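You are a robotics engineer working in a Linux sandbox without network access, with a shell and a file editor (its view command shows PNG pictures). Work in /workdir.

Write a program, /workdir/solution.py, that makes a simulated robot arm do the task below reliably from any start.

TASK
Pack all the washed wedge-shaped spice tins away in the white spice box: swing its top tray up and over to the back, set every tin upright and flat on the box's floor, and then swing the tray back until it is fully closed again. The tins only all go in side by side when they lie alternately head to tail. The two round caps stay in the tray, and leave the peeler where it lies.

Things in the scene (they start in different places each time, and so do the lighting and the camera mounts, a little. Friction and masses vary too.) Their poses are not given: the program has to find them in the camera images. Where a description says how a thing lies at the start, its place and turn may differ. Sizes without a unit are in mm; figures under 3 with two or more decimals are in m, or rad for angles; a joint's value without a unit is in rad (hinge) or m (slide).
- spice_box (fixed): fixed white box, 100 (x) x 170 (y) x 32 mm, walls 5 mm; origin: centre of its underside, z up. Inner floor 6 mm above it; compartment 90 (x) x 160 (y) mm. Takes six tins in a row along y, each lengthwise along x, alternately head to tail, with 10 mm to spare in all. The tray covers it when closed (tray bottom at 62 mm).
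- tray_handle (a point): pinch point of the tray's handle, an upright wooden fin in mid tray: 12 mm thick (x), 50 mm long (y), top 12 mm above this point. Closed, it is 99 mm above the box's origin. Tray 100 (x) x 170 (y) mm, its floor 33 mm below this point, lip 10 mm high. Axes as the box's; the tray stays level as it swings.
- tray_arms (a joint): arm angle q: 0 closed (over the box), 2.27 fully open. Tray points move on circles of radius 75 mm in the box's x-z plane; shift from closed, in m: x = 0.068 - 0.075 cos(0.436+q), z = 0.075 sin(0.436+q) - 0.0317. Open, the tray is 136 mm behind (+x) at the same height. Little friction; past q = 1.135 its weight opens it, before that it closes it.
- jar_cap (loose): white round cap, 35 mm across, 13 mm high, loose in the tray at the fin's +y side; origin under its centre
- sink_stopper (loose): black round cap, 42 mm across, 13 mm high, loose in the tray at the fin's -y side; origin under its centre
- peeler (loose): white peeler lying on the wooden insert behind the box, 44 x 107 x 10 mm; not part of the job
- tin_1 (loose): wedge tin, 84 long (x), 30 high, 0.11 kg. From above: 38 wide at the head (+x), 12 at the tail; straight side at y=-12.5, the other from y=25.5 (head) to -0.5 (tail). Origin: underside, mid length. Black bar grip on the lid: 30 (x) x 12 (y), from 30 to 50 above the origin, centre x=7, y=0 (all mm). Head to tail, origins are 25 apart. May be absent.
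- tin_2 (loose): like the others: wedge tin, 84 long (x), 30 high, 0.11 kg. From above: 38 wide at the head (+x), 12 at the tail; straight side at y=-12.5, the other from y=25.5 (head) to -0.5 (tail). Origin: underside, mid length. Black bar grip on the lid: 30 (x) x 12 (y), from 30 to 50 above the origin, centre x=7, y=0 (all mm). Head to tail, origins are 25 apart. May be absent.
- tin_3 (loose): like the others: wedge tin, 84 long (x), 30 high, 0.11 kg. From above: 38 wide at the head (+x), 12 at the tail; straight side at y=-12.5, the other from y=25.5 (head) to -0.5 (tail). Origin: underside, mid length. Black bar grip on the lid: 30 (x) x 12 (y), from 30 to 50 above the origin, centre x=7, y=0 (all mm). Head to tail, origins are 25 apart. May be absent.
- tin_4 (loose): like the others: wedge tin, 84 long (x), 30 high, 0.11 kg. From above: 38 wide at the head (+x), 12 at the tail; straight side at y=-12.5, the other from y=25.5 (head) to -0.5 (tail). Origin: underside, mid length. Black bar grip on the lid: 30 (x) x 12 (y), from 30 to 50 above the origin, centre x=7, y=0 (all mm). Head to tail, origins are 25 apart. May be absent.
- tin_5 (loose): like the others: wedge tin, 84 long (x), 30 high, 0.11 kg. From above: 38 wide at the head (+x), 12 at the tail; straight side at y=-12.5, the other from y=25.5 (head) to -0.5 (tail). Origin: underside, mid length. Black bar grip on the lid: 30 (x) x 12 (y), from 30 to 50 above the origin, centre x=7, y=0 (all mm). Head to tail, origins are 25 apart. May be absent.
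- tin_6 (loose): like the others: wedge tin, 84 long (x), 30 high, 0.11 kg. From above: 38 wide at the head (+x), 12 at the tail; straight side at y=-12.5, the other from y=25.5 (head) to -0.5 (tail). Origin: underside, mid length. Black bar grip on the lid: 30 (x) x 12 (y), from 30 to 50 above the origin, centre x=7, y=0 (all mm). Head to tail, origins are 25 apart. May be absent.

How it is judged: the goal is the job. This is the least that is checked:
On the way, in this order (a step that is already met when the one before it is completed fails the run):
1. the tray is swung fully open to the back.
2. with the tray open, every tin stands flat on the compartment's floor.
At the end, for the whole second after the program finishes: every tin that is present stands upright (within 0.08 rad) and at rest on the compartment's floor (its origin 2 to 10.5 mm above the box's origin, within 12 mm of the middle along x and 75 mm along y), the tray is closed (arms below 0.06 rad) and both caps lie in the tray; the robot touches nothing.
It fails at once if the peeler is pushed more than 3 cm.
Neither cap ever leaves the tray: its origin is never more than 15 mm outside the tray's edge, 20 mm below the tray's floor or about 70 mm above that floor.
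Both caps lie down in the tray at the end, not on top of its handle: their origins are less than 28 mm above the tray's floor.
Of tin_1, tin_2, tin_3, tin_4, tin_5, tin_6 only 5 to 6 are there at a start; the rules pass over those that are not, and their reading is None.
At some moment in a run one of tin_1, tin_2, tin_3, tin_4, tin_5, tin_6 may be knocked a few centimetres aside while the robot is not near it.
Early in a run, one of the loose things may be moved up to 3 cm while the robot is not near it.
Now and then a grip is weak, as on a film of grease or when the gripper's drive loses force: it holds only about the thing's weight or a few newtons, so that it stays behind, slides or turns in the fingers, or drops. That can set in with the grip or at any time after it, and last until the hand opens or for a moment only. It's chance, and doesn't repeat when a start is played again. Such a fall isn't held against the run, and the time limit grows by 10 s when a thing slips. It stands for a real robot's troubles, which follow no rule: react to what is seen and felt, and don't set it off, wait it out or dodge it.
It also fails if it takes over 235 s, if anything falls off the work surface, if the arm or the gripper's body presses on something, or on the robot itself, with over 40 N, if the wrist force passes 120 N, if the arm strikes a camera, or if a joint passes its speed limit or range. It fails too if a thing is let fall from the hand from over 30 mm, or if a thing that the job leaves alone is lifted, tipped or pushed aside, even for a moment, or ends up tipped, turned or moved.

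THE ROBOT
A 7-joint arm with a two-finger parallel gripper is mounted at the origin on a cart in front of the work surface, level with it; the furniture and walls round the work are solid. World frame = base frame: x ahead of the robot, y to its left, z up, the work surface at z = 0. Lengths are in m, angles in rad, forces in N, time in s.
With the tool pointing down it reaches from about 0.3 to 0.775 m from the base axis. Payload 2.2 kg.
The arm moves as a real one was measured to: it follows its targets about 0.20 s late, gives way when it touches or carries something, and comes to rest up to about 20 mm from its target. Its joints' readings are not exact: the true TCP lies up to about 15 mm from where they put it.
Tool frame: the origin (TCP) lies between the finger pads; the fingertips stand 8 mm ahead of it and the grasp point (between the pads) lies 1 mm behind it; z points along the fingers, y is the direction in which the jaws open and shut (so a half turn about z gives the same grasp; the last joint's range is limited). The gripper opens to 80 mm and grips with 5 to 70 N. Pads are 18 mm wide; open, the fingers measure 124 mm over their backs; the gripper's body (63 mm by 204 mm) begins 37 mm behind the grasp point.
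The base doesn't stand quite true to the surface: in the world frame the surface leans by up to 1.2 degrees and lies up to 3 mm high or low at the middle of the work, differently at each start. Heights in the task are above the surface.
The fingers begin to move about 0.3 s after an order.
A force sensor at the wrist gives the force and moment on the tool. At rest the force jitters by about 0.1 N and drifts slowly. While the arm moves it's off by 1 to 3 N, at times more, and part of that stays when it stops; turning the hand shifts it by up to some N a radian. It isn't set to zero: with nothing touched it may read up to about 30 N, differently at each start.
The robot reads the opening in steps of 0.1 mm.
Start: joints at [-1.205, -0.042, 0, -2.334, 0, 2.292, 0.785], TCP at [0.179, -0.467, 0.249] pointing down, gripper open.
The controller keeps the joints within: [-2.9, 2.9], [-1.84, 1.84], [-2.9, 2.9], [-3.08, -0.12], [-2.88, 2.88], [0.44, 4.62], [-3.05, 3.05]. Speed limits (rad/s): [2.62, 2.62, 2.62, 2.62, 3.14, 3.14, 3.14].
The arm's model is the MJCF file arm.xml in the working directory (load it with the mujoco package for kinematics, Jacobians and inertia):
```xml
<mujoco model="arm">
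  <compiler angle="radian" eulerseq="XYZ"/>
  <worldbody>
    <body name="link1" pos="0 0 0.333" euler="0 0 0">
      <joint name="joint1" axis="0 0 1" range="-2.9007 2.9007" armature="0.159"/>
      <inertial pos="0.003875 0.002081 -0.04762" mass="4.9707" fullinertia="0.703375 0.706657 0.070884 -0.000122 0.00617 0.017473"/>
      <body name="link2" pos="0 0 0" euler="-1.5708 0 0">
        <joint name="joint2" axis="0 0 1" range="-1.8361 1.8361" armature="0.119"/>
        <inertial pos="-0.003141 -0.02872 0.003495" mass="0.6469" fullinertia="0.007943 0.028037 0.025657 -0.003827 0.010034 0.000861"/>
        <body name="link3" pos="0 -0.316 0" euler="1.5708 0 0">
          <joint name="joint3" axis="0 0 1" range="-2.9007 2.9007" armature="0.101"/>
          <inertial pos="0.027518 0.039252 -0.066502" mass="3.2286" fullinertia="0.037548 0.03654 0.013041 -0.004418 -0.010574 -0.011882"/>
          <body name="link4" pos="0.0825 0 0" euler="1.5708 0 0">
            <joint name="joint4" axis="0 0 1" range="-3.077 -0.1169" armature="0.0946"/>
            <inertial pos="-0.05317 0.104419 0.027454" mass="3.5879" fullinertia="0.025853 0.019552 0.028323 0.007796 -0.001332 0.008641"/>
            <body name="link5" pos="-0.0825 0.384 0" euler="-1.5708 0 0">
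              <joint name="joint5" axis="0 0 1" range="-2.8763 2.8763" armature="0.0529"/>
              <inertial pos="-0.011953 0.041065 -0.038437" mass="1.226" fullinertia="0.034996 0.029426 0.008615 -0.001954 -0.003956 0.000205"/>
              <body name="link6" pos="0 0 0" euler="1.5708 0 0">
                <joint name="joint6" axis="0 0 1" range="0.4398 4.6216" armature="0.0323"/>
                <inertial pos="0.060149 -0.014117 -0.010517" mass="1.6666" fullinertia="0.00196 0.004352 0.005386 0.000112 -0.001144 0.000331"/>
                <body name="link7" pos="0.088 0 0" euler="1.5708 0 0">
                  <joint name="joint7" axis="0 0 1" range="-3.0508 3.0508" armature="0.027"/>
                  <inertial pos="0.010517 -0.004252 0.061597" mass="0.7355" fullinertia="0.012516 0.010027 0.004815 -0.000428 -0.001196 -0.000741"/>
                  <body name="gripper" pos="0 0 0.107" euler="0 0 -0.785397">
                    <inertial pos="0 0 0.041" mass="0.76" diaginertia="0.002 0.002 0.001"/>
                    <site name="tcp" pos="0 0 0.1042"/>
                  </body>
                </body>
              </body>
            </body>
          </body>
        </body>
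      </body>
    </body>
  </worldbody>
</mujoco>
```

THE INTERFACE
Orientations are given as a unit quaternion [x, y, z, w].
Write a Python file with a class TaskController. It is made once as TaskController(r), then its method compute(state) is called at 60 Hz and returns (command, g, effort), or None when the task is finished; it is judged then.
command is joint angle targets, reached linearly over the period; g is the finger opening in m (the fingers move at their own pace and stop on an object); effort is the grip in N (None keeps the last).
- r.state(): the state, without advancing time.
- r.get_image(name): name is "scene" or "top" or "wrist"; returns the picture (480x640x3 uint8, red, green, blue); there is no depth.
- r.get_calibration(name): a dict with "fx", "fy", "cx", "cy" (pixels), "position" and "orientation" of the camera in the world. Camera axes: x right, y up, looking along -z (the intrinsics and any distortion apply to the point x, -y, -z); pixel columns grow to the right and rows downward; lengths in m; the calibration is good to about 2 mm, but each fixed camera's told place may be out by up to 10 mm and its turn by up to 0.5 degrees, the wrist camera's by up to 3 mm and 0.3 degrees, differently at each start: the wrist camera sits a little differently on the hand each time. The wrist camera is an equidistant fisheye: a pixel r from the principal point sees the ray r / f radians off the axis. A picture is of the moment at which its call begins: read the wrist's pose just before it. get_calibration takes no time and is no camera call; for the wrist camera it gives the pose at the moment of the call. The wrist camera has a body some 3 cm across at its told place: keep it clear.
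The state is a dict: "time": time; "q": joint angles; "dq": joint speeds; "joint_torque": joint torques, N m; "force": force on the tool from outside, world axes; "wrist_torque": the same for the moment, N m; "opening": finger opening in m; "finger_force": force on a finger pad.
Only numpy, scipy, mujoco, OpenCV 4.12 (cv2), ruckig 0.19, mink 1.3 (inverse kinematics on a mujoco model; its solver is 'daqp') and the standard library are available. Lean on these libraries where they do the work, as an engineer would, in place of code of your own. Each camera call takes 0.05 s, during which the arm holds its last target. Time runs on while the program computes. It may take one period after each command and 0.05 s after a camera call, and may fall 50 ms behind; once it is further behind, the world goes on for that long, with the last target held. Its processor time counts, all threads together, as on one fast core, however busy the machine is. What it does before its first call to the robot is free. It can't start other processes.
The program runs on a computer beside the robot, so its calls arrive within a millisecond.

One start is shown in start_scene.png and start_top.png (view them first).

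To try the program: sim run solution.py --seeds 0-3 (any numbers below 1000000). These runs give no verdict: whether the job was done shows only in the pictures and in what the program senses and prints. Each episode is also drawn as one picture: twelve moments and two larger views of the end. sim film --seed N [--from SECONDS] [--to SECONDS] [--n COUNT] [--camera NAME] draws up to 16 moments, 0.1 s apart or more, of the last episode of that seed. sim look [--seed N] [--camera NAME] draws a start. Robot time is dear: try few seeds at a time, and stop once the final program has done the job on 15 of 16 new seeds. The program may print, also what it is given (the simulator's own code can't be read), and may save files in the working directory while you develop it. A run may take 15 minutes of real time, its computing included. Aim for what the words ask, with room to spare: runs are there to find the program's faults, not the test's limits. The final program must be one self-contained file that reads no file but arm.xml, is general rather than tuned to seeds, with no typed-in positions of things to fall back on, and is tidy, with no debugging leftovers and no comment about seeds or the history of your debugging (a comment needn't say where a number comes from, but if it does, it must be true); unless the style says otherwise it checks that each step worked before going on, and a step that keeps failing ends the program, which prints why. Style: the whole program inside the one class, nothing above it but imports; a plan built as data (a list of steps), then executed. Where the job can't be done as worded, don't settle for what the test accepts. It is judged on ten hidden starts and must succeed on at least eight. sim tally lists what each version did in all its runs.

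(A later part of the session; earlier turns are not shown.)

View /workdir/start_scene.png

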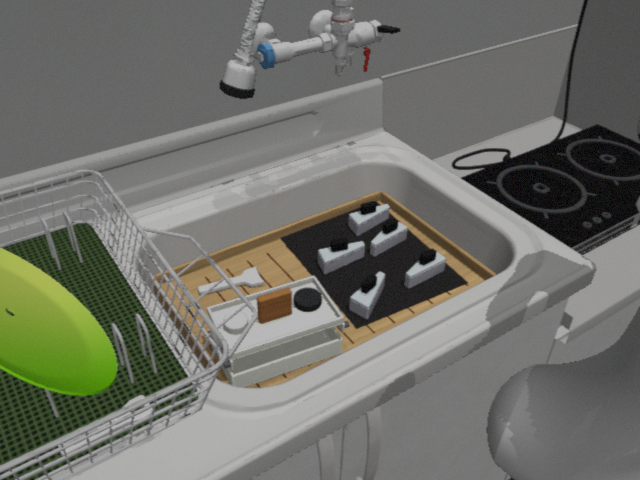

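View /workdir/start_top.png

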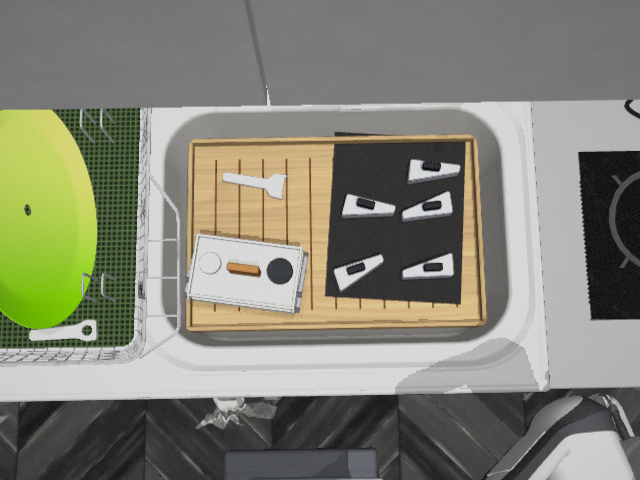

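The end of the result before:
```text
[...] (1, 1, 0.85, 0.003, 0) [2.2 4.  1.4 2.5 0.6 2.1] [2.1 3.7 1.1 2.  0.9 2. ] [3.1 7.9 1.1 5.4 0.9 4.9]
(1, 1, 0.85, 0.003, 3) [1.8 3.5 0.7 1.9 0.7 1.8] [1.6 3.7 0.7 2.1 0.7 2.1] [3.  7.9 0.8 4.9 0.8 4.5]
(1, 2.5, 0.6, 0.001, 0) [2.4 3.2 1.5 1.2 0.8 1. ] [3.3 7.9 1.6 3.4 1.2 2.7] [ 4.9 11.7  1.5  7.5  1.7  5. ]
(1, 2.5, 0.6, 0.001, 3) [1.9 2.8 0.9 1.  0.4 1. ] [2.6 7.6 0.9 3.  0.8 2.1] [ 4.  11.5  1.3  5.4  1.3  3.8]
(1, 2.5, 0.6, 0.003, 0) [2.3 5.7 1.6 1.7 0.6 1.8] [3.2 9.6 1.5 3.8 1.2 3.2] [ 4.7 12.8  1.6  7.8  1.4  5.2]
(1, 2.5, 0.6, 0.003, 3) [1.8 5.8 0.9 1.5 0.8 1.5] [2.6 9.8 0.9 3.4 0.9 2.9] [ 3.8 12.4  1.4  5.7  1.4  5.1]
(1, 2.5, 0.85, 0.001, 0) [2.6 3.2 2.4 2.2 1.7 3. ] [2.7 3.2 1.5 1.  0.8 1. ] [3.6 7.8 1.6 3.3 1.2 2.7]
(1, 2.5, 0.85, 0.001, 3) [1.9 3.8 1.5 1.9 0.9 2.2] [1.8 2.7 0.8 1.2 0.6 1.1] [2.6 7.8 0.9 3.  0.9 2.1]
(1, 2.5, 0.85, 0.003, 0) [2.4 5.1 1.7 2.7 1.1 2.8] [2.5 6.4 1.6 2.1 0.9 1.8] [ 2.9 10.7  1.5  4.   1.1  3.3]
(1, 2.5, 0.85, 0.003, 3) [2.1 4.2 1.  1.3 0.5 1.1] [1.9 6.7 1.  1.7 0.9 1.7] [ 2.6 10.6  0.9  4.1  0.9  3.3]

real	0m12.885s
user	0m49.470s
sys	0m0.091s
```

```bash
cd /workdir; cat > core.py <<'E'
import collections

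import cv2
import mink
import mujoco
import numpy as np
import ruckig
from scipy.spatial import ConvexHull
from scipy.spatial.transform import Rotation


class TaskController:
    DT = 1 / 60
    JOINT_K = np.diag([40., 30, 50, 25, 35, 25, 10])
    JOINT_D = np.diag([4., 6, 5, 5, 3, 2, 1])
    TOOL_K = np.diag([400.] * 3 + [15.] * 3)
    TOOL_D = np.diag([37.] * 3 + [2.] * 3)
    FRICTION = np.array([0.8, 0.9, 0.8, 0.76, 0.88, 0.6, 0.37])
    FLIP = np.diag([1., -1, -1])
    WEDGE = [(-.042, -.0125), (.042, -.0125), (.042, .0255), (-.042, -.0005)]

    def __init__(self, r):
        cv2.setNumThreads(1)
        self.r = r
        self.model = mujoco.MjModel.from_xml_path("arm.xml")
        self.data = mujoco.MjData(self.model)
        self.ik = mink.Configuration(self.model)
        self.ik_tool = mink.FrameTask("tcp", "site", 1.0, 0.5, lm_damping=1e-4)
        self.ik_elbow = mink.PostureTask(self.model, cost=np.array([0, 0, 0.05, 0, 0, 0, 0]))
        self.ik_elbow.set_target(np.zeros(7))
        self.ik_limits = [mink.ConfigurationLimit(self.model, min_distance_from_limits=0.06)]
        self.build_shapes()
        self.state = r.state()
        q = self.state["q"]
        self.ik.update(q)
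        self.trail = collections.deque([q.copy()] * 8, maxlen=8)
        self.integral = np.zeros(7)
        self.firm = True
        self.opening, self.effort = 0.08, 30.0
        self.otg, self.ref, self.out = ruckig.Ruckig(6, self.DT), ruckig.InputParameter(6), ruckig.OutputParameter(6)
        self.ref.synchronization = ruckig.Synchronization.Phase
        self.ref.current_position = self.coordinates(self.tool(), 0.0)
        self.aim(self.ref.current_position)
        self.program = self.execute()

    def compute(self, state):
        self.state = state
        try:
            next(self.program)
        except StopIteration:
            return None
        return self.servo(), self.opening, self.effort

    @staticmethod
    def frame(x=0.0, y=0.0, z=0.0, yaw=0.0):
        c, s = np.cos(yaw), np.sin(yaw)
        return np.array([[c, -s, 0, x], [s, c, 0, y], [0, 0, 1, z], [0, 0, 0, 1.]])

    @staticmethod
    def apply(pose, points):
        return np.asarray(points) @ pose[:3, :3].T + pose[:3, 3]

    @staticmethod
    def heading(pose):
        return np.arctan2(pose[1, 0], pose[0, 0])

    @staticmethod
    def wrap(angle):
        return (angle + np.pi) % (2 * np.pi) - np.pi

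    def pose_of(self, c):
        pose = self.frame(*c[:4])
        pose[:3, :3] = Rotation.from_rotvec([c[4], c[5], 0]).as_matrix() @ pose[:3, :3] @ self.FLIP
        return pose

    def coordinates(self, pose, near_yaw):
        up = -pose[:3, 2]
        lean = np.array([-up[1], up[0], 0]) / np.sinc(np.arccos(min(up[2], 1)) / np.pi)
        yaw = self.heading(Rotation.from_rotvec(-lean).as_matrix() @ pose[:3, :3])
        return np.r_[pose[:3, 3], near_yaw + self.wrap(yaw - near_yaw), lean[:2]]

    def tool(self):
        self.data.qpos[:] = self.state["q"]
        mujoco.mj_kinematics(self.model, self.data)
        pose = np.eye(4)
        pose[:3, :3], pose[:3, 3] = self.data.site_xmat[0].reshape(3, 3), self.data.site_xpos[0]
        return pose

    def aim(self, target, speed=0.3):
        self.ref.target_position = list(target)
        self.ref.max_velocity = [speed] * 3 + [1.6, 0.9, 0.9]
        self.ref.max_acceleration = [0.7] * 3 + [4.0, 2.5, 2.5]
        self.ref.max_jerk = [4.0] * 3 + [25.0, 15.0, 15.0]
        self.arrived = False

    def servo(self):
        self.arrived = self.otg.update(self.ref, self.out) != ruckig.Result.Working
        self.out.pass_to_input(self.ref)
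        self.ik_tool.set_target(mink.SE3.from_matrix(self.pose_of(self.ref.current_position)))
        for _ in range(2):
            step = mink.solve_ik(self.ik, [self.ik_tool, self.ik_elbow], 1.0, "daqp", damping=1e-6, limits=self.ik_limits)
            self.ik.integrate_inplace(step, 1.0)
        self.trail.appendleft(self.ik.q.copy())
        q = self.trail
        self.data.qpos[:] = q[0]
        mujoco.mj_forward(self.model, self.data)
        jac = np.zeros((6, 7))
        mujoco.mj_jacSite(self.model, self.data, jac[:3], jac[3:], 0)
        velocity = (q[0] - q[1]) / self.DT
        error = q[6] - self.state["q"]
        rate_error = (q[5] - q[7]) / (2 * self.DT) - self.state["dq"]
        stiffness = self.JOINT_K + jac.T @ self.TOOL_K @ jac
        torque = np.zeros(7)
        mujoco.mj_mulM(self.model, self.data, torque, (q[0] - 2 * q[1] + q[2]) / self.DT ** 2 + 3.5 * rate_error)
        torque += (self.JOINT_D + jac.T @ self.TOOL_D @ jac) @ velocity
        torque += 0.85 * self.FRICTION * np.clip(velocity / 0.01 + self.firm * error / 0.001, -1, 1)
        if self.firm:
            self.integral = np.clip(self.integral + 2.2 * self.DT * stiffness @ error, -4, 4)
        self.lag = jac @ error
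        return q[0] + np.linalg.solve(stiffness, torque + self.integral) + self.firm * error

    def wait(self, seconds):
        for _ in range(round(seconds / self.DT)):
            yield

    def move(self, target, speed=0.3, blend=0.0, stop=None):
        self.aim(target, speed)
        while not self.arrived:
            yield
            if stop and stop():
                return True
            if np.linalg.norm(np.subtract(target, self.ref.current_position)[:3]) < blend:
                break
        return False

    def settle(self, limit=1.0):
        yield from self.wait(0.15)
        for _ in range(round(limit / self.DT)):
            if np.linalg.norm(self.lag[:3]) < 0.0008 and np.abs(self.state["dq"]).max() < 0.012:
                return
            yield

    def hold_here(self):
        self.ref.current_position = self.coordinates(self.tool(), self.ref.current_position[3])
        self.ref.current_velocity = self.ref.current_acceleration = [0.0] * 6
        self.aim(self.ref.current_position)
        self.ik.update(self.state["q"])
        self.trail.extend([self.state["q"].copy()] * 8)

    # vision
    @staticmethod
    def rectangle(length, width, x=0.0, y=0.0):
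        return [(x + i * length / 2, y + j * width / 2) for i, j in ((-1, -1), (1, -1), (1, 1), (-1, 1))]

    @staticmethod
    def ring(outline, z):
        return [((*a, z), (*b, z)) for a, b in zip(outline, outline[1:] + outline[:1])]

    def prism(self, outline, low, high):
        return self.ring(outline, low) + self.ring(outline, high) + [((*a, low), (*a, high)) for a in outline]

    @staticmethod
    def solid(edges):
        return np.unique(ConvexHull(np.reshape(edges, (-1, 3))).equations.round(7), axis=0)

    def shape(self, edges, solids, pitch):
        points, along = [], []
        for a, b in np.array(edges):
            length = np.linalg.norm(b - a)
            for s in np.linspace(0.002, length - 0.002, max(2, round(length / pitch))):
                points.append(a + (b - a) * s / length)
                along.append((b - a) / length)
        return {"points": np.array(points), "along": np.array(along), "solids": [self.solid(s) for s in solids]}

    def build_shapes(self):
        rect = self.rectangle
        body, bar = self.prism(self.WEDGE, 0, .030), self.prism(rect(.030, .012, .007), .030, .050)
        self.tin_shape = self.shape(body + bar, [body, bar], 0.003)

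        def walls(wall, low, high):
            return ([self.prism(rect(wall, .17, s * (.05 - wall / 2)), low, high) for s in (-1, 1)]
                    + [self.prism(rect(.1, wall, 0, s * (.085 - wall / 2)), low, high) for s in (-1, 1)])
        self.box_shape = self.shape(self.prism(rect(.1, .17), 0, .032) + self.ring(rect(.09, .16), .032),
                                    walls(.005, 0, .032) + [self.prism(rect(.1, .17), 0, .006)], 0.005)
        fin = self.prism(rect(.012, .05), .066, .111)
        self.tray_shape = self.shape(self.ring(rect(.1, .17), .076) + fin, [fin], 0.004)

    def hand_solids(self):
        gap = self.state["opening"] / 2
        fingers = [self.solid([(x, s * y, z) for x in (-.012, .012) for y, z in (
            (gap - .003, .011), (gap + .016, .011), (gap + .032, -.02), (gap + .032, -.04), (gap - .003, -.04))])
            for s in (-1, 1)]
        return fingers + [self.solid(self.prism(self.rectangle(.042, .21), -.07, -.04))]

    def look(self, name="wrist"):
        self.state = self.r.state()
        c = self.r.get_calibration(name)
        pose = np.eye(4)
        pose[:3, :3], pose[:3, 3] = Rotation.from_quat(c["orientation"]).as_matrix() @ self.FLIP, c["position"]
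        tool = self.tool()
        image = self.r.get_image(name)
        return {"image": cv2.GaussianBlur(image.astype(np.float32), (0, 0), 0.7), "pose": pose, "tool": tool,
                "focal": np.array([c["fx"], c["fy"]]), "centre": np.array([c["cx"], c["cy"]]),
                "fisheye": name == "wrist", "blockers": [(tool, self.hand_solids())]}

    @staticmethod
    def project(view, points):
        p = (points - view["pose"][:3, 3]) @ view["pose"][:3, :3]
        radius = np.hypot(p[..., 0], p[..., 1]) + 1e-12
        scale = np.arctan2(radius, p[..., 2]) / radius if view["fisheye"] else 1 / p[..., 2]
        return view["centre"] + view["focal"] * p[..., :2] * scale[..., None]

    @staticmethod
    def ray(view, pixel):
        p = (pixel - view["centre"]) / view["focal"]
        radius = np.linalg.norm(p) + 1e-12
        d = np.r_[p, radius / np.tan(radius) if view["fisheye"] else 1]
        return view["pose"][:3, :3] @ d / np.linalg.norm(d)

    @staticmethod
    def sample(view, pixels):
        return cv2.remap(view["image"], pixels.astype(np.float32), None, cv2.INTER_LINEAR)

    def visible(self, view, points, blockers):
        pixels = self.project(view, points)
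        seen = np.all((pixels > 6) & (pixels < (634, 474)), axis=1)
        for pose, solids in view["blockers"] + blockers:
            inverse = np.linalg.inv(pose)
            start, eye = self.apply(inverse, points), self.apply(inverse, view["pose"][:3, 3])
            for planes in solids:
                height = start @ planes[:, :3].T + planes[:, 3] + 0.0001
                slope = (eye - start) @ planes[:, :3].T + 1e-12
                t = -height / slope
                enter = np.where(slope < 0, t, 0).max(axis=1)
                leave = np.where(slope > 0, t, 1).min(axis=1)
                seen &= enter >= leave
        return seen

    def fit(self, view, shape, guess, reach=12, spread=(.02, .02, .01, .02, .02, .3), blockers=()):
        """Pull a shape's edges onto the picture's; returns the pose and the share of edges that were matched."""
        pose, quality = guess.copy(), 0.0
        for width in np.geomspace(reach, 1.5, 7):
            points = self.apply(pose, shape["points"])
            seen = self.visible(view, points, [(pose, shape["solids"]), *blockers])
            if seen.sum() < 20:
                return guess, 0.0
            points, along = points[seen], shape["along"][seen] @ pose[:3, :3].T
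            pixels = self.project(view, points)
            tangent = self.project(view, points + 0.001 * along) - pixels
            size = np.linalg.norm(tangent, axis=1, keepdims=True) + 1e-9
            normal = tangent[:, ::-1] * (1, -1) / size
            steps = np.arange(-np.ceil(1.5 * width) - 2, np.ceil(1.5 * width) + 2.1, 0.5)
            line = pixels[:, None] + steps[:, None] * normal[:, None]
            profile = sum(self.sample(view, line + k * (tangent / size)[:, None]) for k in (-2, 0, 2)) / 3
            slope = np.linalg.norm(profile[:, 2:] - profile[:, :-2], axis=2)
            before, peak, after = slope[:, :-2], slope[:, 1:-1], slope[:, 2:]
            offsets = steps[2:-2] + 0.25 * (after - before) / np.maximum(2 * peak - before - after, 1e-6)
            merit = ((peak >= before) & (peak > after) & (peak > 3.5)) * peak / (peak + 12) * np.exp(-0.5 * (steps[2:-2] / width) ** 2)
            rows, best = np.arange(len(points)), merit.argmax(axis=1)
            found = merit[rows, best] > 0
            offset = np.where(found, offsets[rows, best], 0)
            weight = found * peak[rows, best] / (peak[rows, best] + 12) * np.minimum(size[:, 0] / np.median(size), 1)
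            moves = [np.broadcast_to(a, points.shape) for a in np.eye(3)] + [np.cross(a, points - pose[:3, 3]) for a in np.eye(3)]
            jac = np.stack([((self.project(view, points + 1e-4 * m) - pixels) * normal).sum(axis=1) / 1e-4 for m in moves], axis=1)
            drift = np.r_[pose[:3, 3] - guess[:3, 3], Rotation.from_matrix(pose[:3, :3] @ guess[:3, :3].T).as_rotvec()]
            prior = (2.0 / np.array(spread)) ** 2
            step, scale = np.zeros(6), width
            for _ in range(5):
                w = weight / (1 + ((offset - jac @ step) / scale) ** 2)
                step = np.linalg.solve((jac.T * w) @ jac + np.diag(prior), (jac.T * w) @ offset - prior * drift)
                scale = 0.4 * width
            pose[:3, 3] += step[:3]
            pose[:3, :3] = Rotation.from_rotvec(step[3:]).as_matrix() @ pose[:3, :3]
            quality = np.mean(found & (np.abs(offset - jac @ step) < 1.2))
        return pose, quality
E
cat > dev.py <<'E'
import pickle,numpy as np,cv2
from scipy.spatial.transform import Rotation
np.set_printoptions(precision=4,suppress=True,linewidth=160)
class Fake:
    def state(s): return dict(q=np.array([-1.205,-0.042,0,-2.334,0,2.292,0.785]),opening=.08,time=0,force=np.zeros(3))
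    def get_calibration(s,n): return s.sh['c']
    def get_image(s,n): return s.sh['im']
def mk(C):
    f=Fake(); c=C(f)
    def view(sh):
        f.sh=sh; f.state=lambda:dict(q=sh['q'],opening=sh['op'],time=0); return c.look(sh['name'])
    return c,view
def draw(c,v,items,z=2):
    im=cv2.resize(np.uint8(v['image'])[...,::-1],None,fx=z,fy=z,interpolation=cv2.INTER_CUBIC)
    for sh,P in items:
        p=c.apply(P,sh['points']);s=c.visible(v,p,[(P,sh['solids'])])
        for u in c.project(v,p[s]): cv2.circle(im,tuple(np.int32(((u+.5)*z-.5)*4)),4,(0,0,255),-1,cv2.LINE_AA,2)
    return im
def show(P): return np.r_[P[:3,3]*1000,Rotation.from_matrix(P[:3,:3]).as_euler('ZYX',degrees=True)].round(1)
E
cat > t1.py <<'E'
from dev import *
from core import TaskController as C
C.execute=lambda s:iter(())
c,view=mk(C)
l,sh=pickle.load(open('d/p2.pkl','rb'))
import time
ims=[]
for i in (5,6,7,8,9,10):
    v=view(sh[i]);t=time.time();P,q=c.fit(v,c.tray_shape,c.frame(.496,.043,.092,-.15),reach=25,spread=(.02,.02,.02,.05,.05,.3));print(i,show(P),q,time.time()-t)
    if i in(6,10): ims.append(draw(c,v,[(c.tray_shape,P)],1.5))
for i in (2,3):
    v=view(sh[i]);it=[]
    for g in [(.473,-.12,.092,1.8),(.472,-.228,.092,-1.25),(.545,-.238,.092,-1.9),(.56,-.122,.092,1.6),(.645,-.246,.092,1.65),(.645,-.14,.092,-1.35)]:
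        P,q=c.fit(v,c.tin_shape,c.frame(*g),reach=20);print(i,show(P),q);it.append((c.tin_shape,P))
    ims.append(draw(c,v,it,1.5))
cv2.imwrite('a.png',np.vstack([np.hstack(ims[:2]),np.hstack(ims[2:])]))
E
python t1.py
```

View /workdir/a.png

```text
5 [497.9  44.7  88.5  -8.6   0.3  -0.6] 1.0 0.009330987930297852
6 [496.4  41.   79.4  -9.7   1.1   0.2] 0.8207547169811321 0.0137481689453125
7 [499.9  52.6  69.9  -9.6  -0.    0.2] 0.8679245283018868 0.01373744010925293
8 [500.8  32.3  86.3  -6.6  -1.8  -4.7] 0.5797101449275363 0.013000249862670898
9 [510.1  38.   84.1 -12.   -6.2  -0.7] 0.32663316582914576 0.01328730583190918
10 [499.1  38.   93.1  -8.6  -3.2  -3.1] 0.3645833333333333 0.012627840042114258
2 [ 478.8 -129.3  103.1   97.3    0.     1.1] 0.5829145728643216
2 [ 474.8 -247.    77.1  -80.5   -0.2   -0.7] 0.7112299465240641
2 [ 550.4 -249.8   84.2 -109.4    0.1    1.2] 0.955
2 [ 564.6 -121.5  101.8   90.4   -0.1   -0.3] 0.415
2 [ 645.  -246.    92.    94.5    0.     0. ] 0.0
2 [ 645.  -140.    92.   -77.3    0.     0. ] 0.0
3 [ 475.4 -132.8   83.3   97.3    0.     0.9] 0.7350993377483444
3 [ 473.9 -247.7   82.8  -81.1   -0.2   -0.9] 0.7189189189189189
3 [ 548.5 -250.8   83.4 -109.9   -0.2   -0.4] 0.835
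3 [ 564.5 -117.4   93.3   89.7    0.    -0.6] 0.3888888888888889
3 [ 644.3 -264.    82.1   94.3    0.4    0.1] 0.8176470588235294
3 [ 648.3 -146.9   78.5  -79.7   -0.2    0.3] 0.6774193548387096
```

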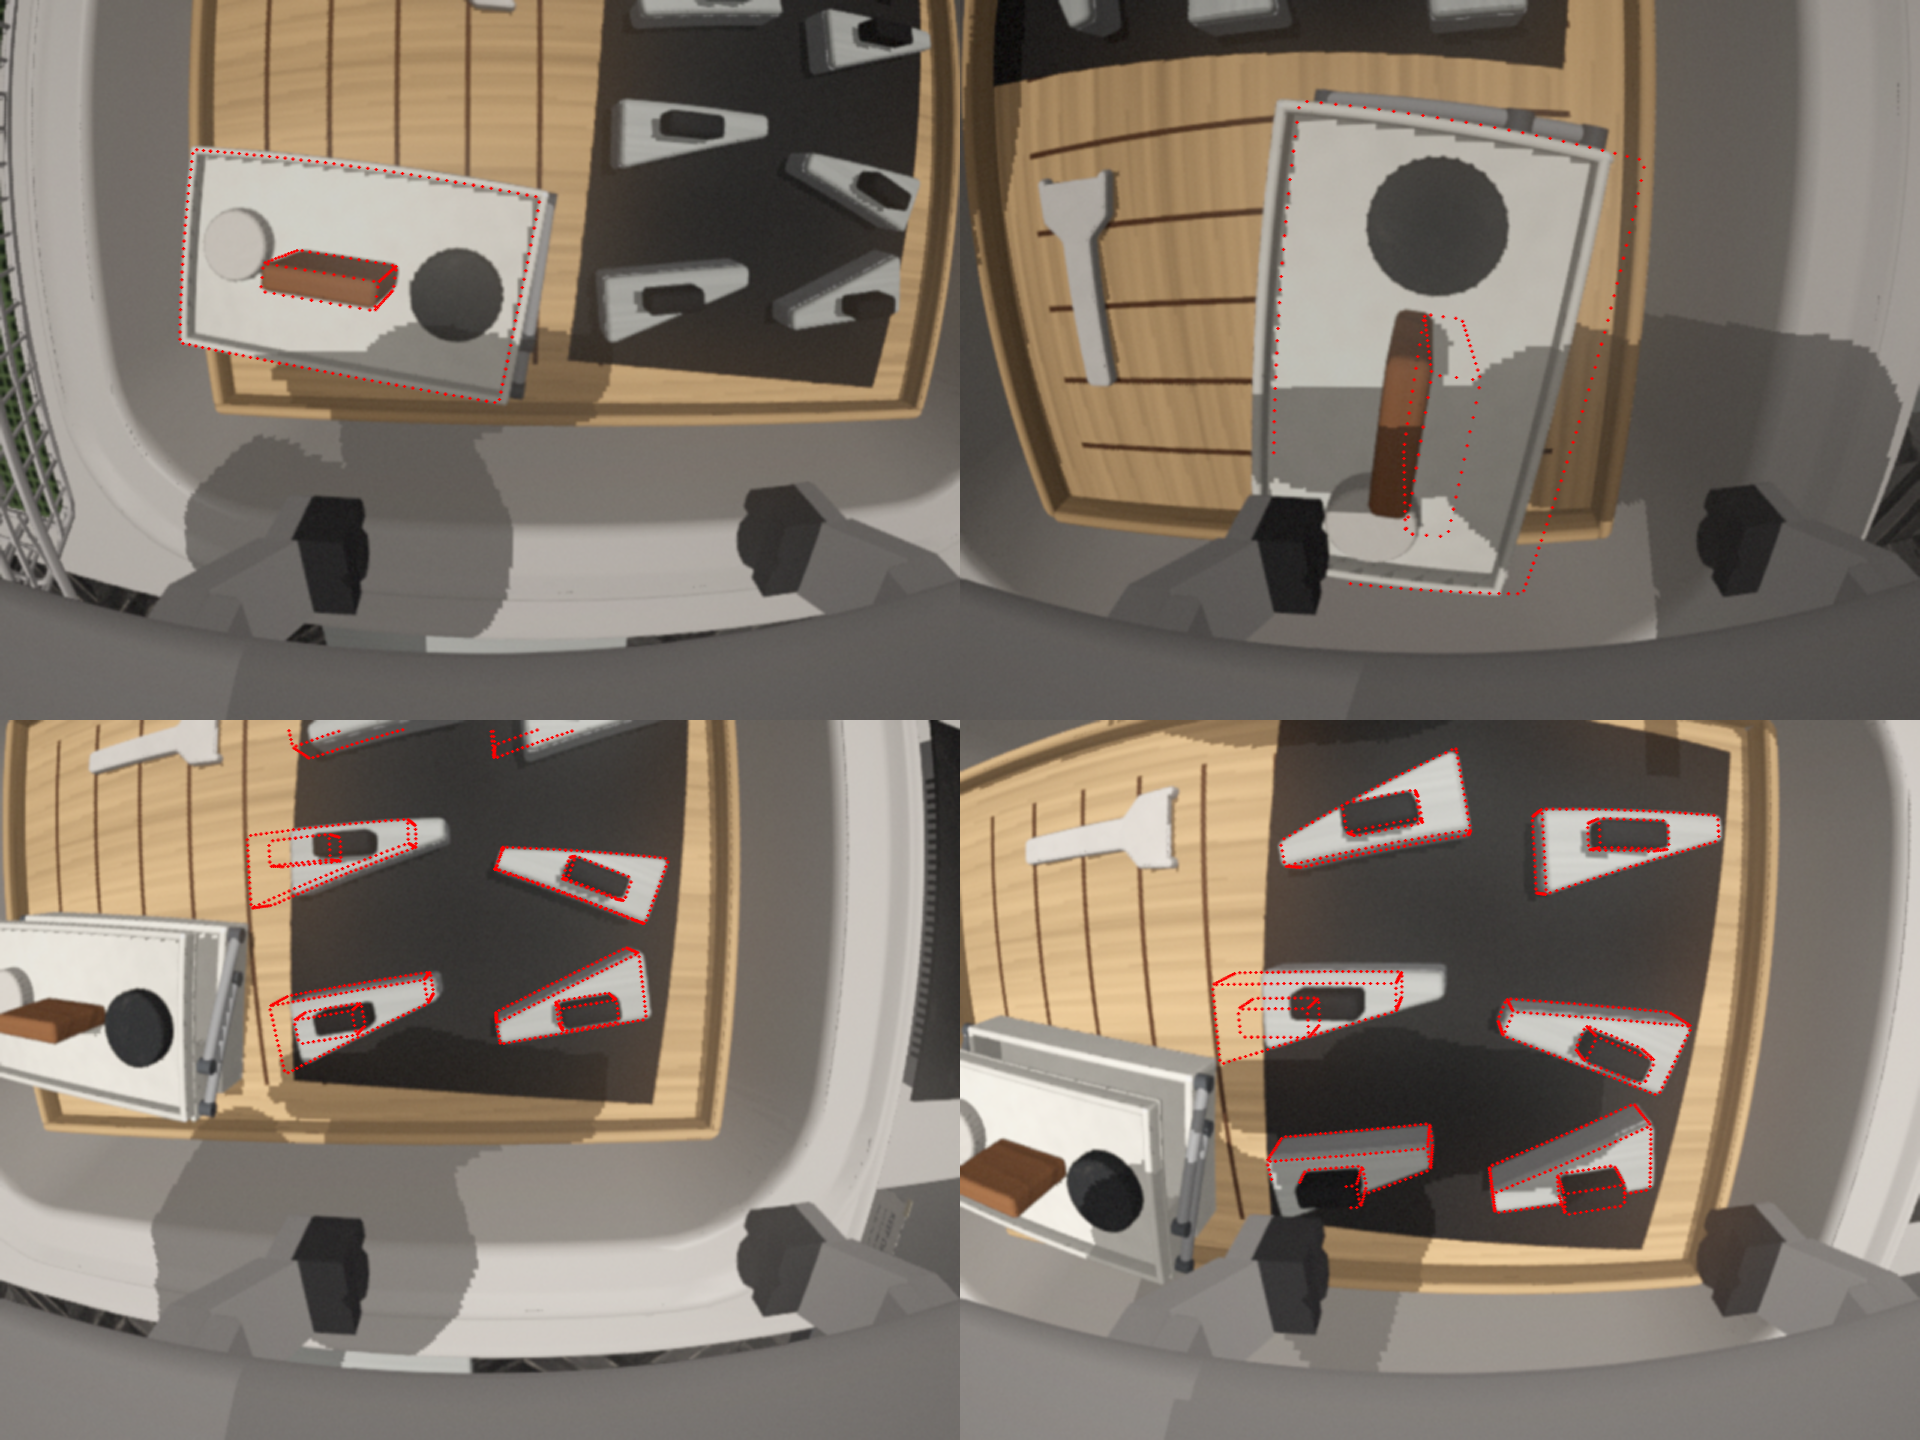

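```bash
cd /workdir; python - <<'E'
s=open('core.py').read()
s=s.replace("self.ring(rect(.1, .17), .076) + fin","self.ring(rect(.1, .17), .076) + self.ring(rect(.094, .164), .076) + fin")
open('core.py','w').write(s)
E
cat > t1.py <<'E'
from dev import *
from core import TaskController as C
import itertools
C.execute=lambda s:iter(())
c,view=mk(C)
l,sh=pickle.load(open('d/p2.pkl','rb'))
def ms(v,shape,g,**k):
    r=[c.fit(v,shape,c.frame(*(np.array(g)+[a,b,z,0])),reach=8,**k) for a,b,z in itertools.product(*[np.arange(-.016,.017,.004)]*2,(-.008,0,.008))]
    r.sort(key=lambda x:-x[1]); return c.fit(v,shape,r[0][0],reach=3,**k)
ims=[]
for i in (4,5,6,7,8,9,10):
    v=view(sh[i]);P,q=ms(v,c.tray_shape,(.5,.043,.085,-.16),spread=(.02,.02,.02,.05,.05,.3));print(i,show(P),q)
    if i in(10,): ims.append(draw(c,v,[(c.tray_shape,P)],3)[100:1300,400:1500])
for i in (2,3):
    v=view(sh[i]);it=[]
    for g in [(.473,-.14,.085,1.75),(.472,-.245,.085,-1.35),(.548,-.25,.085,-1.9),(.56,-.135,.085,1.6),(.645,-.26,.085,1.65),(.645,-.147,.085,-1.35)]:
        P,q=ms(v,c.tin_shape,g);print(i,show(P),q);it.append((c.tin_shape,P))
ims.append(draw(c,v,it,3)[0:1200,550:1600])
cv2.imwrite('a.png',np.hstack(ims))
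E
python t1.py
```

View /workdir/a.png

```text
4 [495.3  43.   82.7  -8.7   0.9  -0.5] 0.9842931937172775
5 [501.5  43.9  88.2  -8.7  -0.   -1. ] 1.0
6 [499.1  36.   85.8  -9.2   0.3  -1.3] 0.8742690058479532
7 [498.4  36.3  83.1  -9.1   0.7  -1.9] 0.9444444444444444
8 [498.   34.7  84.   -9.1   0.7  -1.5] 0.8333333333333334
9 [504.7  37.6  87.7  -9.    0.1  -0.7] 0.9435736677115988
10 [504.7  39.8  87.9  -8.9   0.   -0.8] 0.927797833935018
2 [ 475.4 -131.    77.8   97.5    0.3    1.2] 0.7989949748743719
2 [ 476.8 -247.7   83.7  -80.6   -1.    -0.4] 0.9572192513368984
2 [ 550.7 -250.2   83.2 -109.3    0.     1.9] 0.9
2 [ 567.8 -135.2   73.8   89.9    0.5    1.1] 0.855
2 [ 653.4 -264.2   76.8   93.9    0.1   -0. ] 0.84375
2 [ 643.8 -151.4   94.   -79.6   -0.    -0. ] 1.0
3 [ 474.5 -132.5   82.    97.1   -0.     1.4] 0.7549668874172185
3 [ 475.5 -248.1   85.6  -80.7   -1.1   -1.5] 0.8370786516853933
3 [ 548.2 -251.1   82.6 -109.8   -0.5   -0.5] 0.83
3 [ 566.4 -136.7   78.3   89.7    0.7    0.9] 0.7889447236180904
3 [ 644.3 -264.2   81.4   94.3    0.5    0.2] 0.8352941176470589
3 [ 647.2 -147.    78.8  -79.7   -0.3   -1.3] 0.8594594594594595
```

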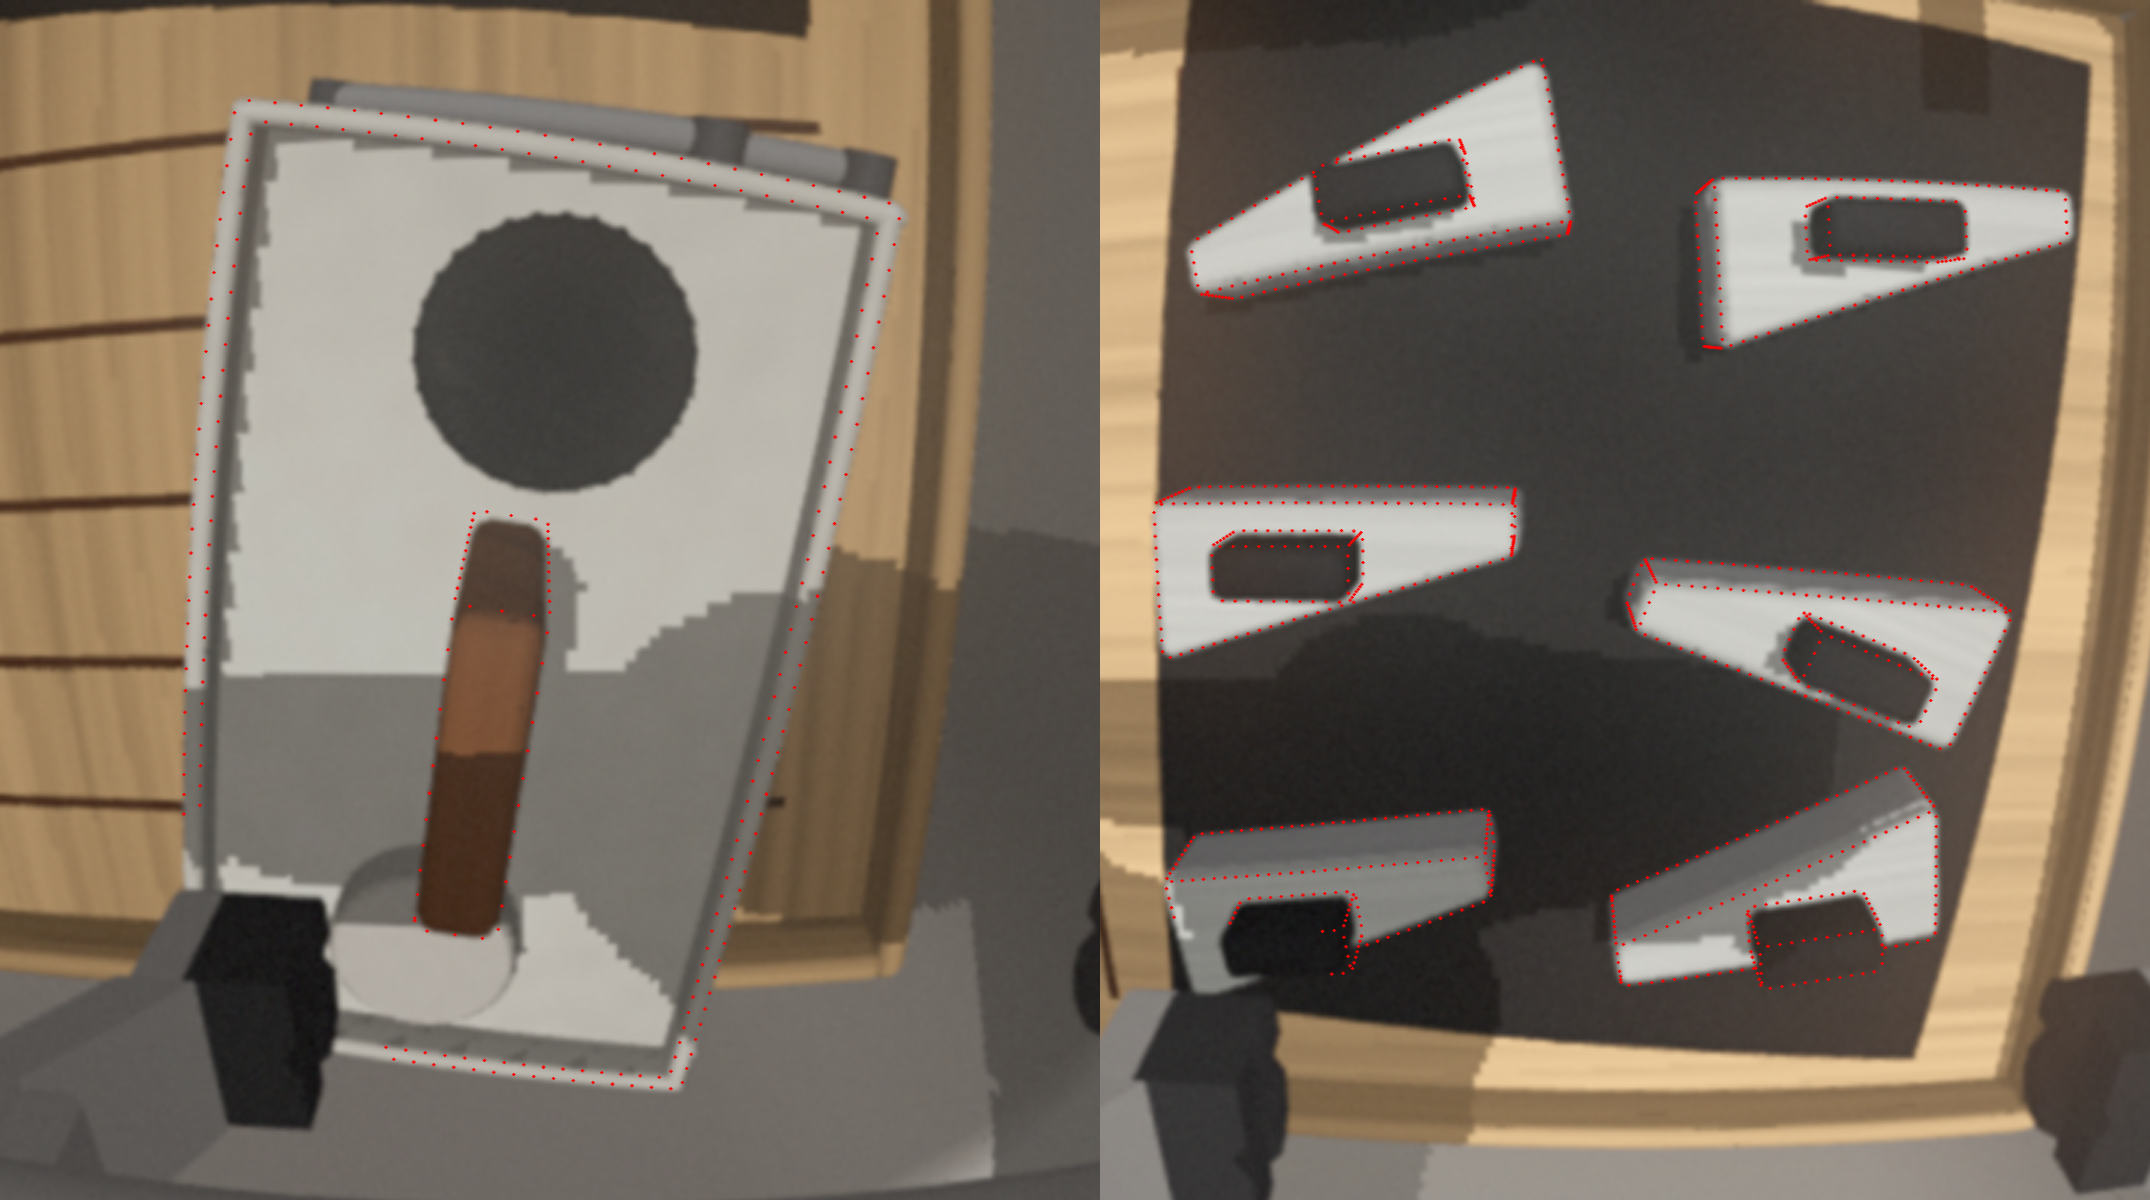

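```bash
cd /workdir; sed -i 's/rect(.094, .164)/rect(.092, .162)/' core.py
cat > wrap.py <<'E'

import pickle, os
np.set_printoptions(precision=4,suppress=True,linewidth=160)
class Rec:
    def __init__(s,r): s.r=r; s.shots=[]; s.tag=''
    def state(s): return s.r.state()
    def get_calibration(s,n): return s.r.get_calibration(n)
    def get_image(s,n):
        st=s.r.state(); c=s.r.get_calibration(n); im=s.r.get_image(n)
        s.shots.append(dict(name=n,c=c,im=im,q=st['q'],t=st['time'],op=st['opening'],tag=s.tag)); return im
Base=TaskController
class TaskController(Base):
    def __init__(s,r):
        s.log=[]; s.fits=[]; super().__init__(Rec(r))
    def fit(s,view,shape,guess,*a,**k):
        out=super().fit(view,shape,guess,*a,**k)
        s.fits.append((view['id'],[n for n,v in vars(s).items() if v is shape][0],guess,*out)); return out
    def look(s,*a):
        v=super().look(*a); v['id']=len(s.r.shots)-1; return v
    def dump(s):
        n=len([f for f in os.listdir('d') if f.startswith('run')])
        fn='d/run%03d_%05d.pkl'%(n,np.random.default_rng().integers(99999)); print('saved',fn)
        pickle.dump((s.log,s.r.shots,s.fits),open(fn,'wb'))
    def compute(s,st):
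        try: out=super().compute(st)
        except Exception:
            import traceback; print(traceback.format_exc()); out=None
        if out is None or st['time']>230: s.dump(); return None
        s.log.append((st,np.array(s.ref.current_position),s.lag.copy(),out[0],s.integral.copy(),out[1])); return out
E
cat > x3.py <<'E'

    def touch(self,x,y,z0,z1,yaw=0):
        yield from self.move([x,y,0.25,yaw,0,0],blend=.01)
        yield from self.move([x,y,z0,yaw,0,0]); yield from self.settle()
        f0=self.state['force'].copy()
        hit=yield from self.move([x,y,z1,yaw,0,0],.02,stop=lambda:np.linalg.norm(self.state['force']-f0)>4)
        print('touch',hit,self.tool()[:3,3]-[0,0,.008],self.state['force']-f0)
        self.hold_here()
        yield from self.move([x,y,0.22,yaw,0,0],blend=.01)
    def ms(self,v,shape,g,n=2):
        r=[self.fit(v,shape,self.frame(a,b)@g,reach=8) for a in np.arange(-n,n+1)*.004 for b in np.arange(-n,n+1)*.004]
        r.sort(key=lambda x:-x[1]); P,q=self.fit(v,shape,r[0][0],reach=3,spread=(.02,.02,.02,.05,.05,.3))
        print('%.1f'%self.state['time'],np.r_[P[:3,3]*1000,Rotation.from_matrix(P[:3,:3]).as_euler('ZYX',degrees=True)].round(2),round(q,2)); return P
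    def execute(self):
        H=np.pi/2
        yield from self.move([.3,-.38,.31,-1,0,0],blend=.05)
        for y in (-.2,-.05):
            yield from self.move([.52,y,.36,0,0,-1.2]); yield from self.settle(); self.look()
        self.opening=0
        yield from self.move([.5,-.2,.28,0,0,0])
        for a in [(.515,-.19,.115,.07),(.55,-.345,.2,.14),(.55,-.36,.2,.14),(.55,-.375,.2,.14),(.365,-.15,.2,.14),(.345,-.15,.2,.14)]:
            yield from self.touch(*a)
        self.opening=.05
        yield from self.move([.45,-.1,.26,-H,0,0],blend=.03)
        c=np.array([.5,.04,.25,-H-.155,0,0]); P=self.frame(.504,.04,.087,-.155)
        for d in [(0,-.03,0,0),(0,.02,0,0),(.03,0,0,0),(-.03,0,0,0),(0,0,.03,0),(0,0,-.02,0),(0,0,0,.3),(0,0,0,-.3)]:
            yield from self.move(c+np.r_[d,0,0]); yield from self.move(c); yield from self.settle()
            P=self.ms(self.look(),self.tray_shape,P,1)
        for z in (.28,.23,.215):
            c[2]=z; yield from self.move(c); yield from self.settle(); P=self.ms(self.look(),self.tray_shape,P,1)
        def at(q): return np.r_[self.apply(P,[.068-.075*np.cos(.436+q),0,.099+.075*np.sin(.436+q)-.0317]),self.heading(P)-H,0,0]
        yield from self.move(at(0),.1); yield from self.settle(); self.look()
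        self.firm=False; self.opening=0; self.effort=40; yield from self.wait(1.0); print(self.state['opening'],self.state['finger_force'])
        self.look()
        for q in np.linspace(0,2.33,24)[1:]: yield from self.move(at(q),.06,blend=.012)
        yield from self.move(at(2.33),.06); yield from self.wait(.4); print(self.tool()[:3,3],at(2.27)); self.look()
        self.opening=.04; yield from self.wait(.7); self.hold_here(); self.firm=True
        yield from self.move(at(2.27)+[0,0,.05,0,0,0],blend=.01); self.opening=.06
        yield from self.move([.5,.04,.23,-H-.155,0,0]); yield from self.settle(); B=self.ms(self.look(),self.box_shape,P,1)
        yield from self.move([.5,.04,.19,-H-.155,0,0]); yield from self.settle(); B=self.ms(self.look(),self.box_shape,B,1)
        yield from self.move([.5,.0,.23,-H-.155,0,0]); yield from self.settle(); B=self.ms(self.look(),self.box_shape,B,1)
        for g,ys in [((.475,-.132,.085,1.70),.01),((.476,-.248,.085,-1.41),-.022)]:
            T=self.frame(*g)
            def gr(z): return np.r_[self.apply(T,[.007,0,z]),self.heading(T)%np.pi-H,0,0]
            yield from self.move(gr(.13)); yield from self.settle(); T=self.ms(self.look(),self.tin_shape,T)
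            yield from self.move(gr(.075)); yield from self.settle(); T=self.ms(self.look(),self.tin_shape,T,1)
            T=self.frame(*T[:2,3],.086,self.heading(T))
            yield from self.move(gr(.046),.08); yield from self.settle(); T=self.ms(self.look(),self.tin_shape,T,0)
            self.opening=0; yield from self.wait(1.0); print(self.state['opening'],self.state['finger_force'])
            T=self.ms(self.look(),self.tin_shape,T,0); G=np.linalg.inv(self.tool())@T; print(G)
            yield from self.move(gr(.11)); yield from self.settle(); T=self.ms(self.look(),self.tin_shape,self.tool()@G,0); G=np.linalg.inv(self.tool())@T; print(G)
            self.look('top');self.look('scene')
            def goal(z): return self.coordinates(B@self.frame(0,ys,z,np.pi*(g[3]<0)+np.pi*0)@np.linalg.inv(G),-H)
            for z in (.065,.04):
                yield from self.move(goal(z)); yield from self.settle(); v=self.look(); B=self.ms(v,self.box_shape,B,0);T=self.ms(v,self.tin_shape,self.tool()@G,0);print(np.linalg.inv(self.tool())@T)
            f0=self.state['force'].copy()
            hit=yield from self.move(goal(0),.03,stop=lambda:np.linalg.norm(self.state['force']-f0)>4)
            print('touch',hit,np.linalg.inv(B)@self.tool()@G,self.state['force']-f0); self.hold_here(); yield from self.wait(.3); self.look()
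            self.opening=.05; yield from self.wait(.7)
            yield from self.move(goal(.09)); self.opening=.06; yield from self.settle(); self.look()
E
cat core.py x3.py wrap.py > p3.py; sim run p3.py --seeds 1
```

```text
seed 1: ran (82.33 s, 1.72 s of it while the program computed)
  peaks (forces smoothed over 0.04 s; joint_speed as a share of its limit): {'wrist_N': 18.65, 'joint_speed': 0.8}
  printed:
    touch True [ 0.5149 -0.1903  0.0903] [-5.15    2.2494 12.692 ]
    touch True [ 0.5501 -0.3449  0.1612] [-0.2465  2.2226  3.3589]
    touch True [ 0.5502 -0.3599  0.1735] [-4.3017  3.6031 12.9843]
    touch True [ 0.55   -0.3748  0.1776] [-3.5729  3.0295 11.8383]
    touch True [ 0.3652 -0.1503  0.1781] [-3.5147  1.8068 11.3163]
    touch True [ 0.3452 -0.1498  0.1786] [-2.3077  1.6511  8.3861]
    30.2 [503.61  34.36  89.67  -8.85   0.45  -1.38] 0.73
    31.6 [504.21  38.2   89.56  -8.83   0.46  -1.4 ] 0.82
    33.2 [504.16  38.15  89.53  -8.84   0.48  -1.34] 0.82
    34.9 [504.28  38.31  89.43  -8.8    0.4   -1.38] 0.82
    36.4 [504.22  38.17  89.51  -8.81   0.45  -1.35] 0.84
    37.8 [504.16  38.18  89.59  -8.83   0.49  -1.36] 0.81
    39.6 [504.19  38.24  89.52  -8.79   0.45  -1.54] 0.78
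    41.3 [504.25  38.25  89.49  -8.84   0.43  -1.48] 0.79
    42.4 [504.33  36.83  89.54  -8.91   0.49  -1.49] 0.86
    43.5 [503.92  39.14  89.42  -8.68   0.59  -1.31] 0.81
    44.3 [503.7   39.72  89.23  -8.62   0.69  -1.29] 0.76
    0.011811 39.97133731842041
    [0.6369 0.0168 0.1865] [ 0.6397  0.0214  0.1865 -1.7212  0.      0.    ]
    52.0 [504.65  39.12  88.95  -8.85   0.14  -0.95] 1.0
    53.0 [504.46  40.71  88.79  -8.75   0.13  -0.82] 0.97
    54.1 [503.46  38.93  88.1   -8.82   0.06  -1.26] 0.92
    56.1 [ 465.39 -132.2    98.45   88.83    0.1    -1.32] 0.28
    57.2 [ 469.79 -124.73  116.05   91.3     0.28   -1.71] 0.24
    58.2 [ 463.84 -125.84   76.31  100.59   -0.04   -0.09] 0.09
    0.000508 0.0
    59.2 [ 463.68 -125.66   77.63  103.28   -0.11   -1.04] 0.11
    [[-0.2088 -0.9778 -0.0173 -0.0061]
     [-0.978   0.2087  0.0055  0.0076]
     [-0.0018  0.0181 -0.9998  0.0544]
     [ 0.      0.      0.      1.    ]]
    60.2 [ 456.19 -131.09  128.5   117.67    0.32   -1.42] 0.25
    [[-0.2489 -0.9682 -0.0241 -0.007 ]
     [-0.9685  0.2489  0.0013  0.0103]
     [ 0.0048  0.0237 -0.9997  0.0586]
     [ 0.      0.      0.      1.    ]]
    62.5 [504.67  39.12  88.93  -8.79   0.1   -0.85] 0.99
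    62.5 [506.73  49.28 153.96 -10.7    0.15  -1.28] 0.18
    [[-0.2147 -0.9764 -0.0246 -0.0072]
     [-0.9767  0.2148 -0.0007  0.0083]
     [ 0.006   0.0239 -0.9997  0.0574]
     [ 0.      0.      0.      1.    ]]
    63.3 [504.49  40.02  88.7   -8.76   0.3   -0.79] 0.93
    63.3 [501.86  50.   130.13  -4.44   0.22  -0.79] 0.19
    [[-0.3214 -0.9466 -0.0237 -0.0056]
     [-0.9469  0.3215  0.0012  0.0142]
     [ 0.0064  0.0228 -0.9997  0.0577]
     [ 0.      0.      0.      1.    ]]
    touch False [[ 1.      0.0013  0.0002  0.0002]
     [-0.0013  1.     -0.0001  0.0099]
     [-0.0002  0.0001  1.      0.0005]
     [ 0.      0.      0.      1.    ]] [-0.2795 -0.2155 -0.0835]
    69.1 [ 477.19 -243.19   85.68  -79.79   -1.31   -1.26] 0.68
    70.3 [ 477.85 -241.31   87.34  -79.71   -1.21   -2.3 ] 0.66
    71.2 [ 477.69 -240.13   87.4   -79.73   -0.77   -2.31] 0.66
    0.029591 39.946834444999695
    72.3 [ 477.97 -240.48   87.89  -79.89   -0.48   -2.66] 0.77
    [[-0.0024  0.9989  0.0466  0.0001]
     [ 1.      0.0028 -0.0084 -0.0079]
     [-0.0085  0.0465 -0.9989  0.0443]
     [ 0.      0.      0.      1.    ]]
    73.5 [ 482.84 -237.65  152.89  -80.     -0.12   -2.75] 0.75
    [[-0.0035  0.9988  0.0484  0.0001]
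     [ 1.      0.0035 -0.0018 -0.008 ]
     [-0.002   0.0484 -0.9988  0.0442]
     [ 0.      0.      0.      1.    ]]
    76.5 [504.    40.59  88.95  -8.61   0.71  -0.52] 0.76
    76.5 [501.38  18.59 153.88 170.54  -0.33   0.91] 0.81
    [[-0.0035  0.9989  0.0472  0.    ]
     [ 1.      0.0037 -0.0036 -0.0079]
     [-0.0038  0.0472 -0.9989  0.0444]
     [ 0.      0.      0.      1.    ]]
    77.3 [503.88  41.61  88.75  -8.71   1.25  -0.51] 0.64
    77.3 [501.19  18.75 129.54 171.15  -0.78   0.58] 0.8
    [[-0.0026  0.9988  0.0482  0.    ]
     [ 1.      0.0028 -0.003  -0.008 ]
     [-0.0031  0.0482 -0.9988  0.0443]
     [ 0.      0.      0.      1.    ]]
    touch True [[-1.      0.0001 -0.0012  0.0001]
     [-0.0001 -1.     -0.0004 -0.0217]
     [-0.0012 -0.0004  1.      0.0054]
     [ 0.      0.      0.      1.    ]] [-3.1513 -0.0129  9.0749]
    saved d/run000_45735.pkl
seed 1 drawn, picture: /workdir/pics/film_3_1.png
1 run
```

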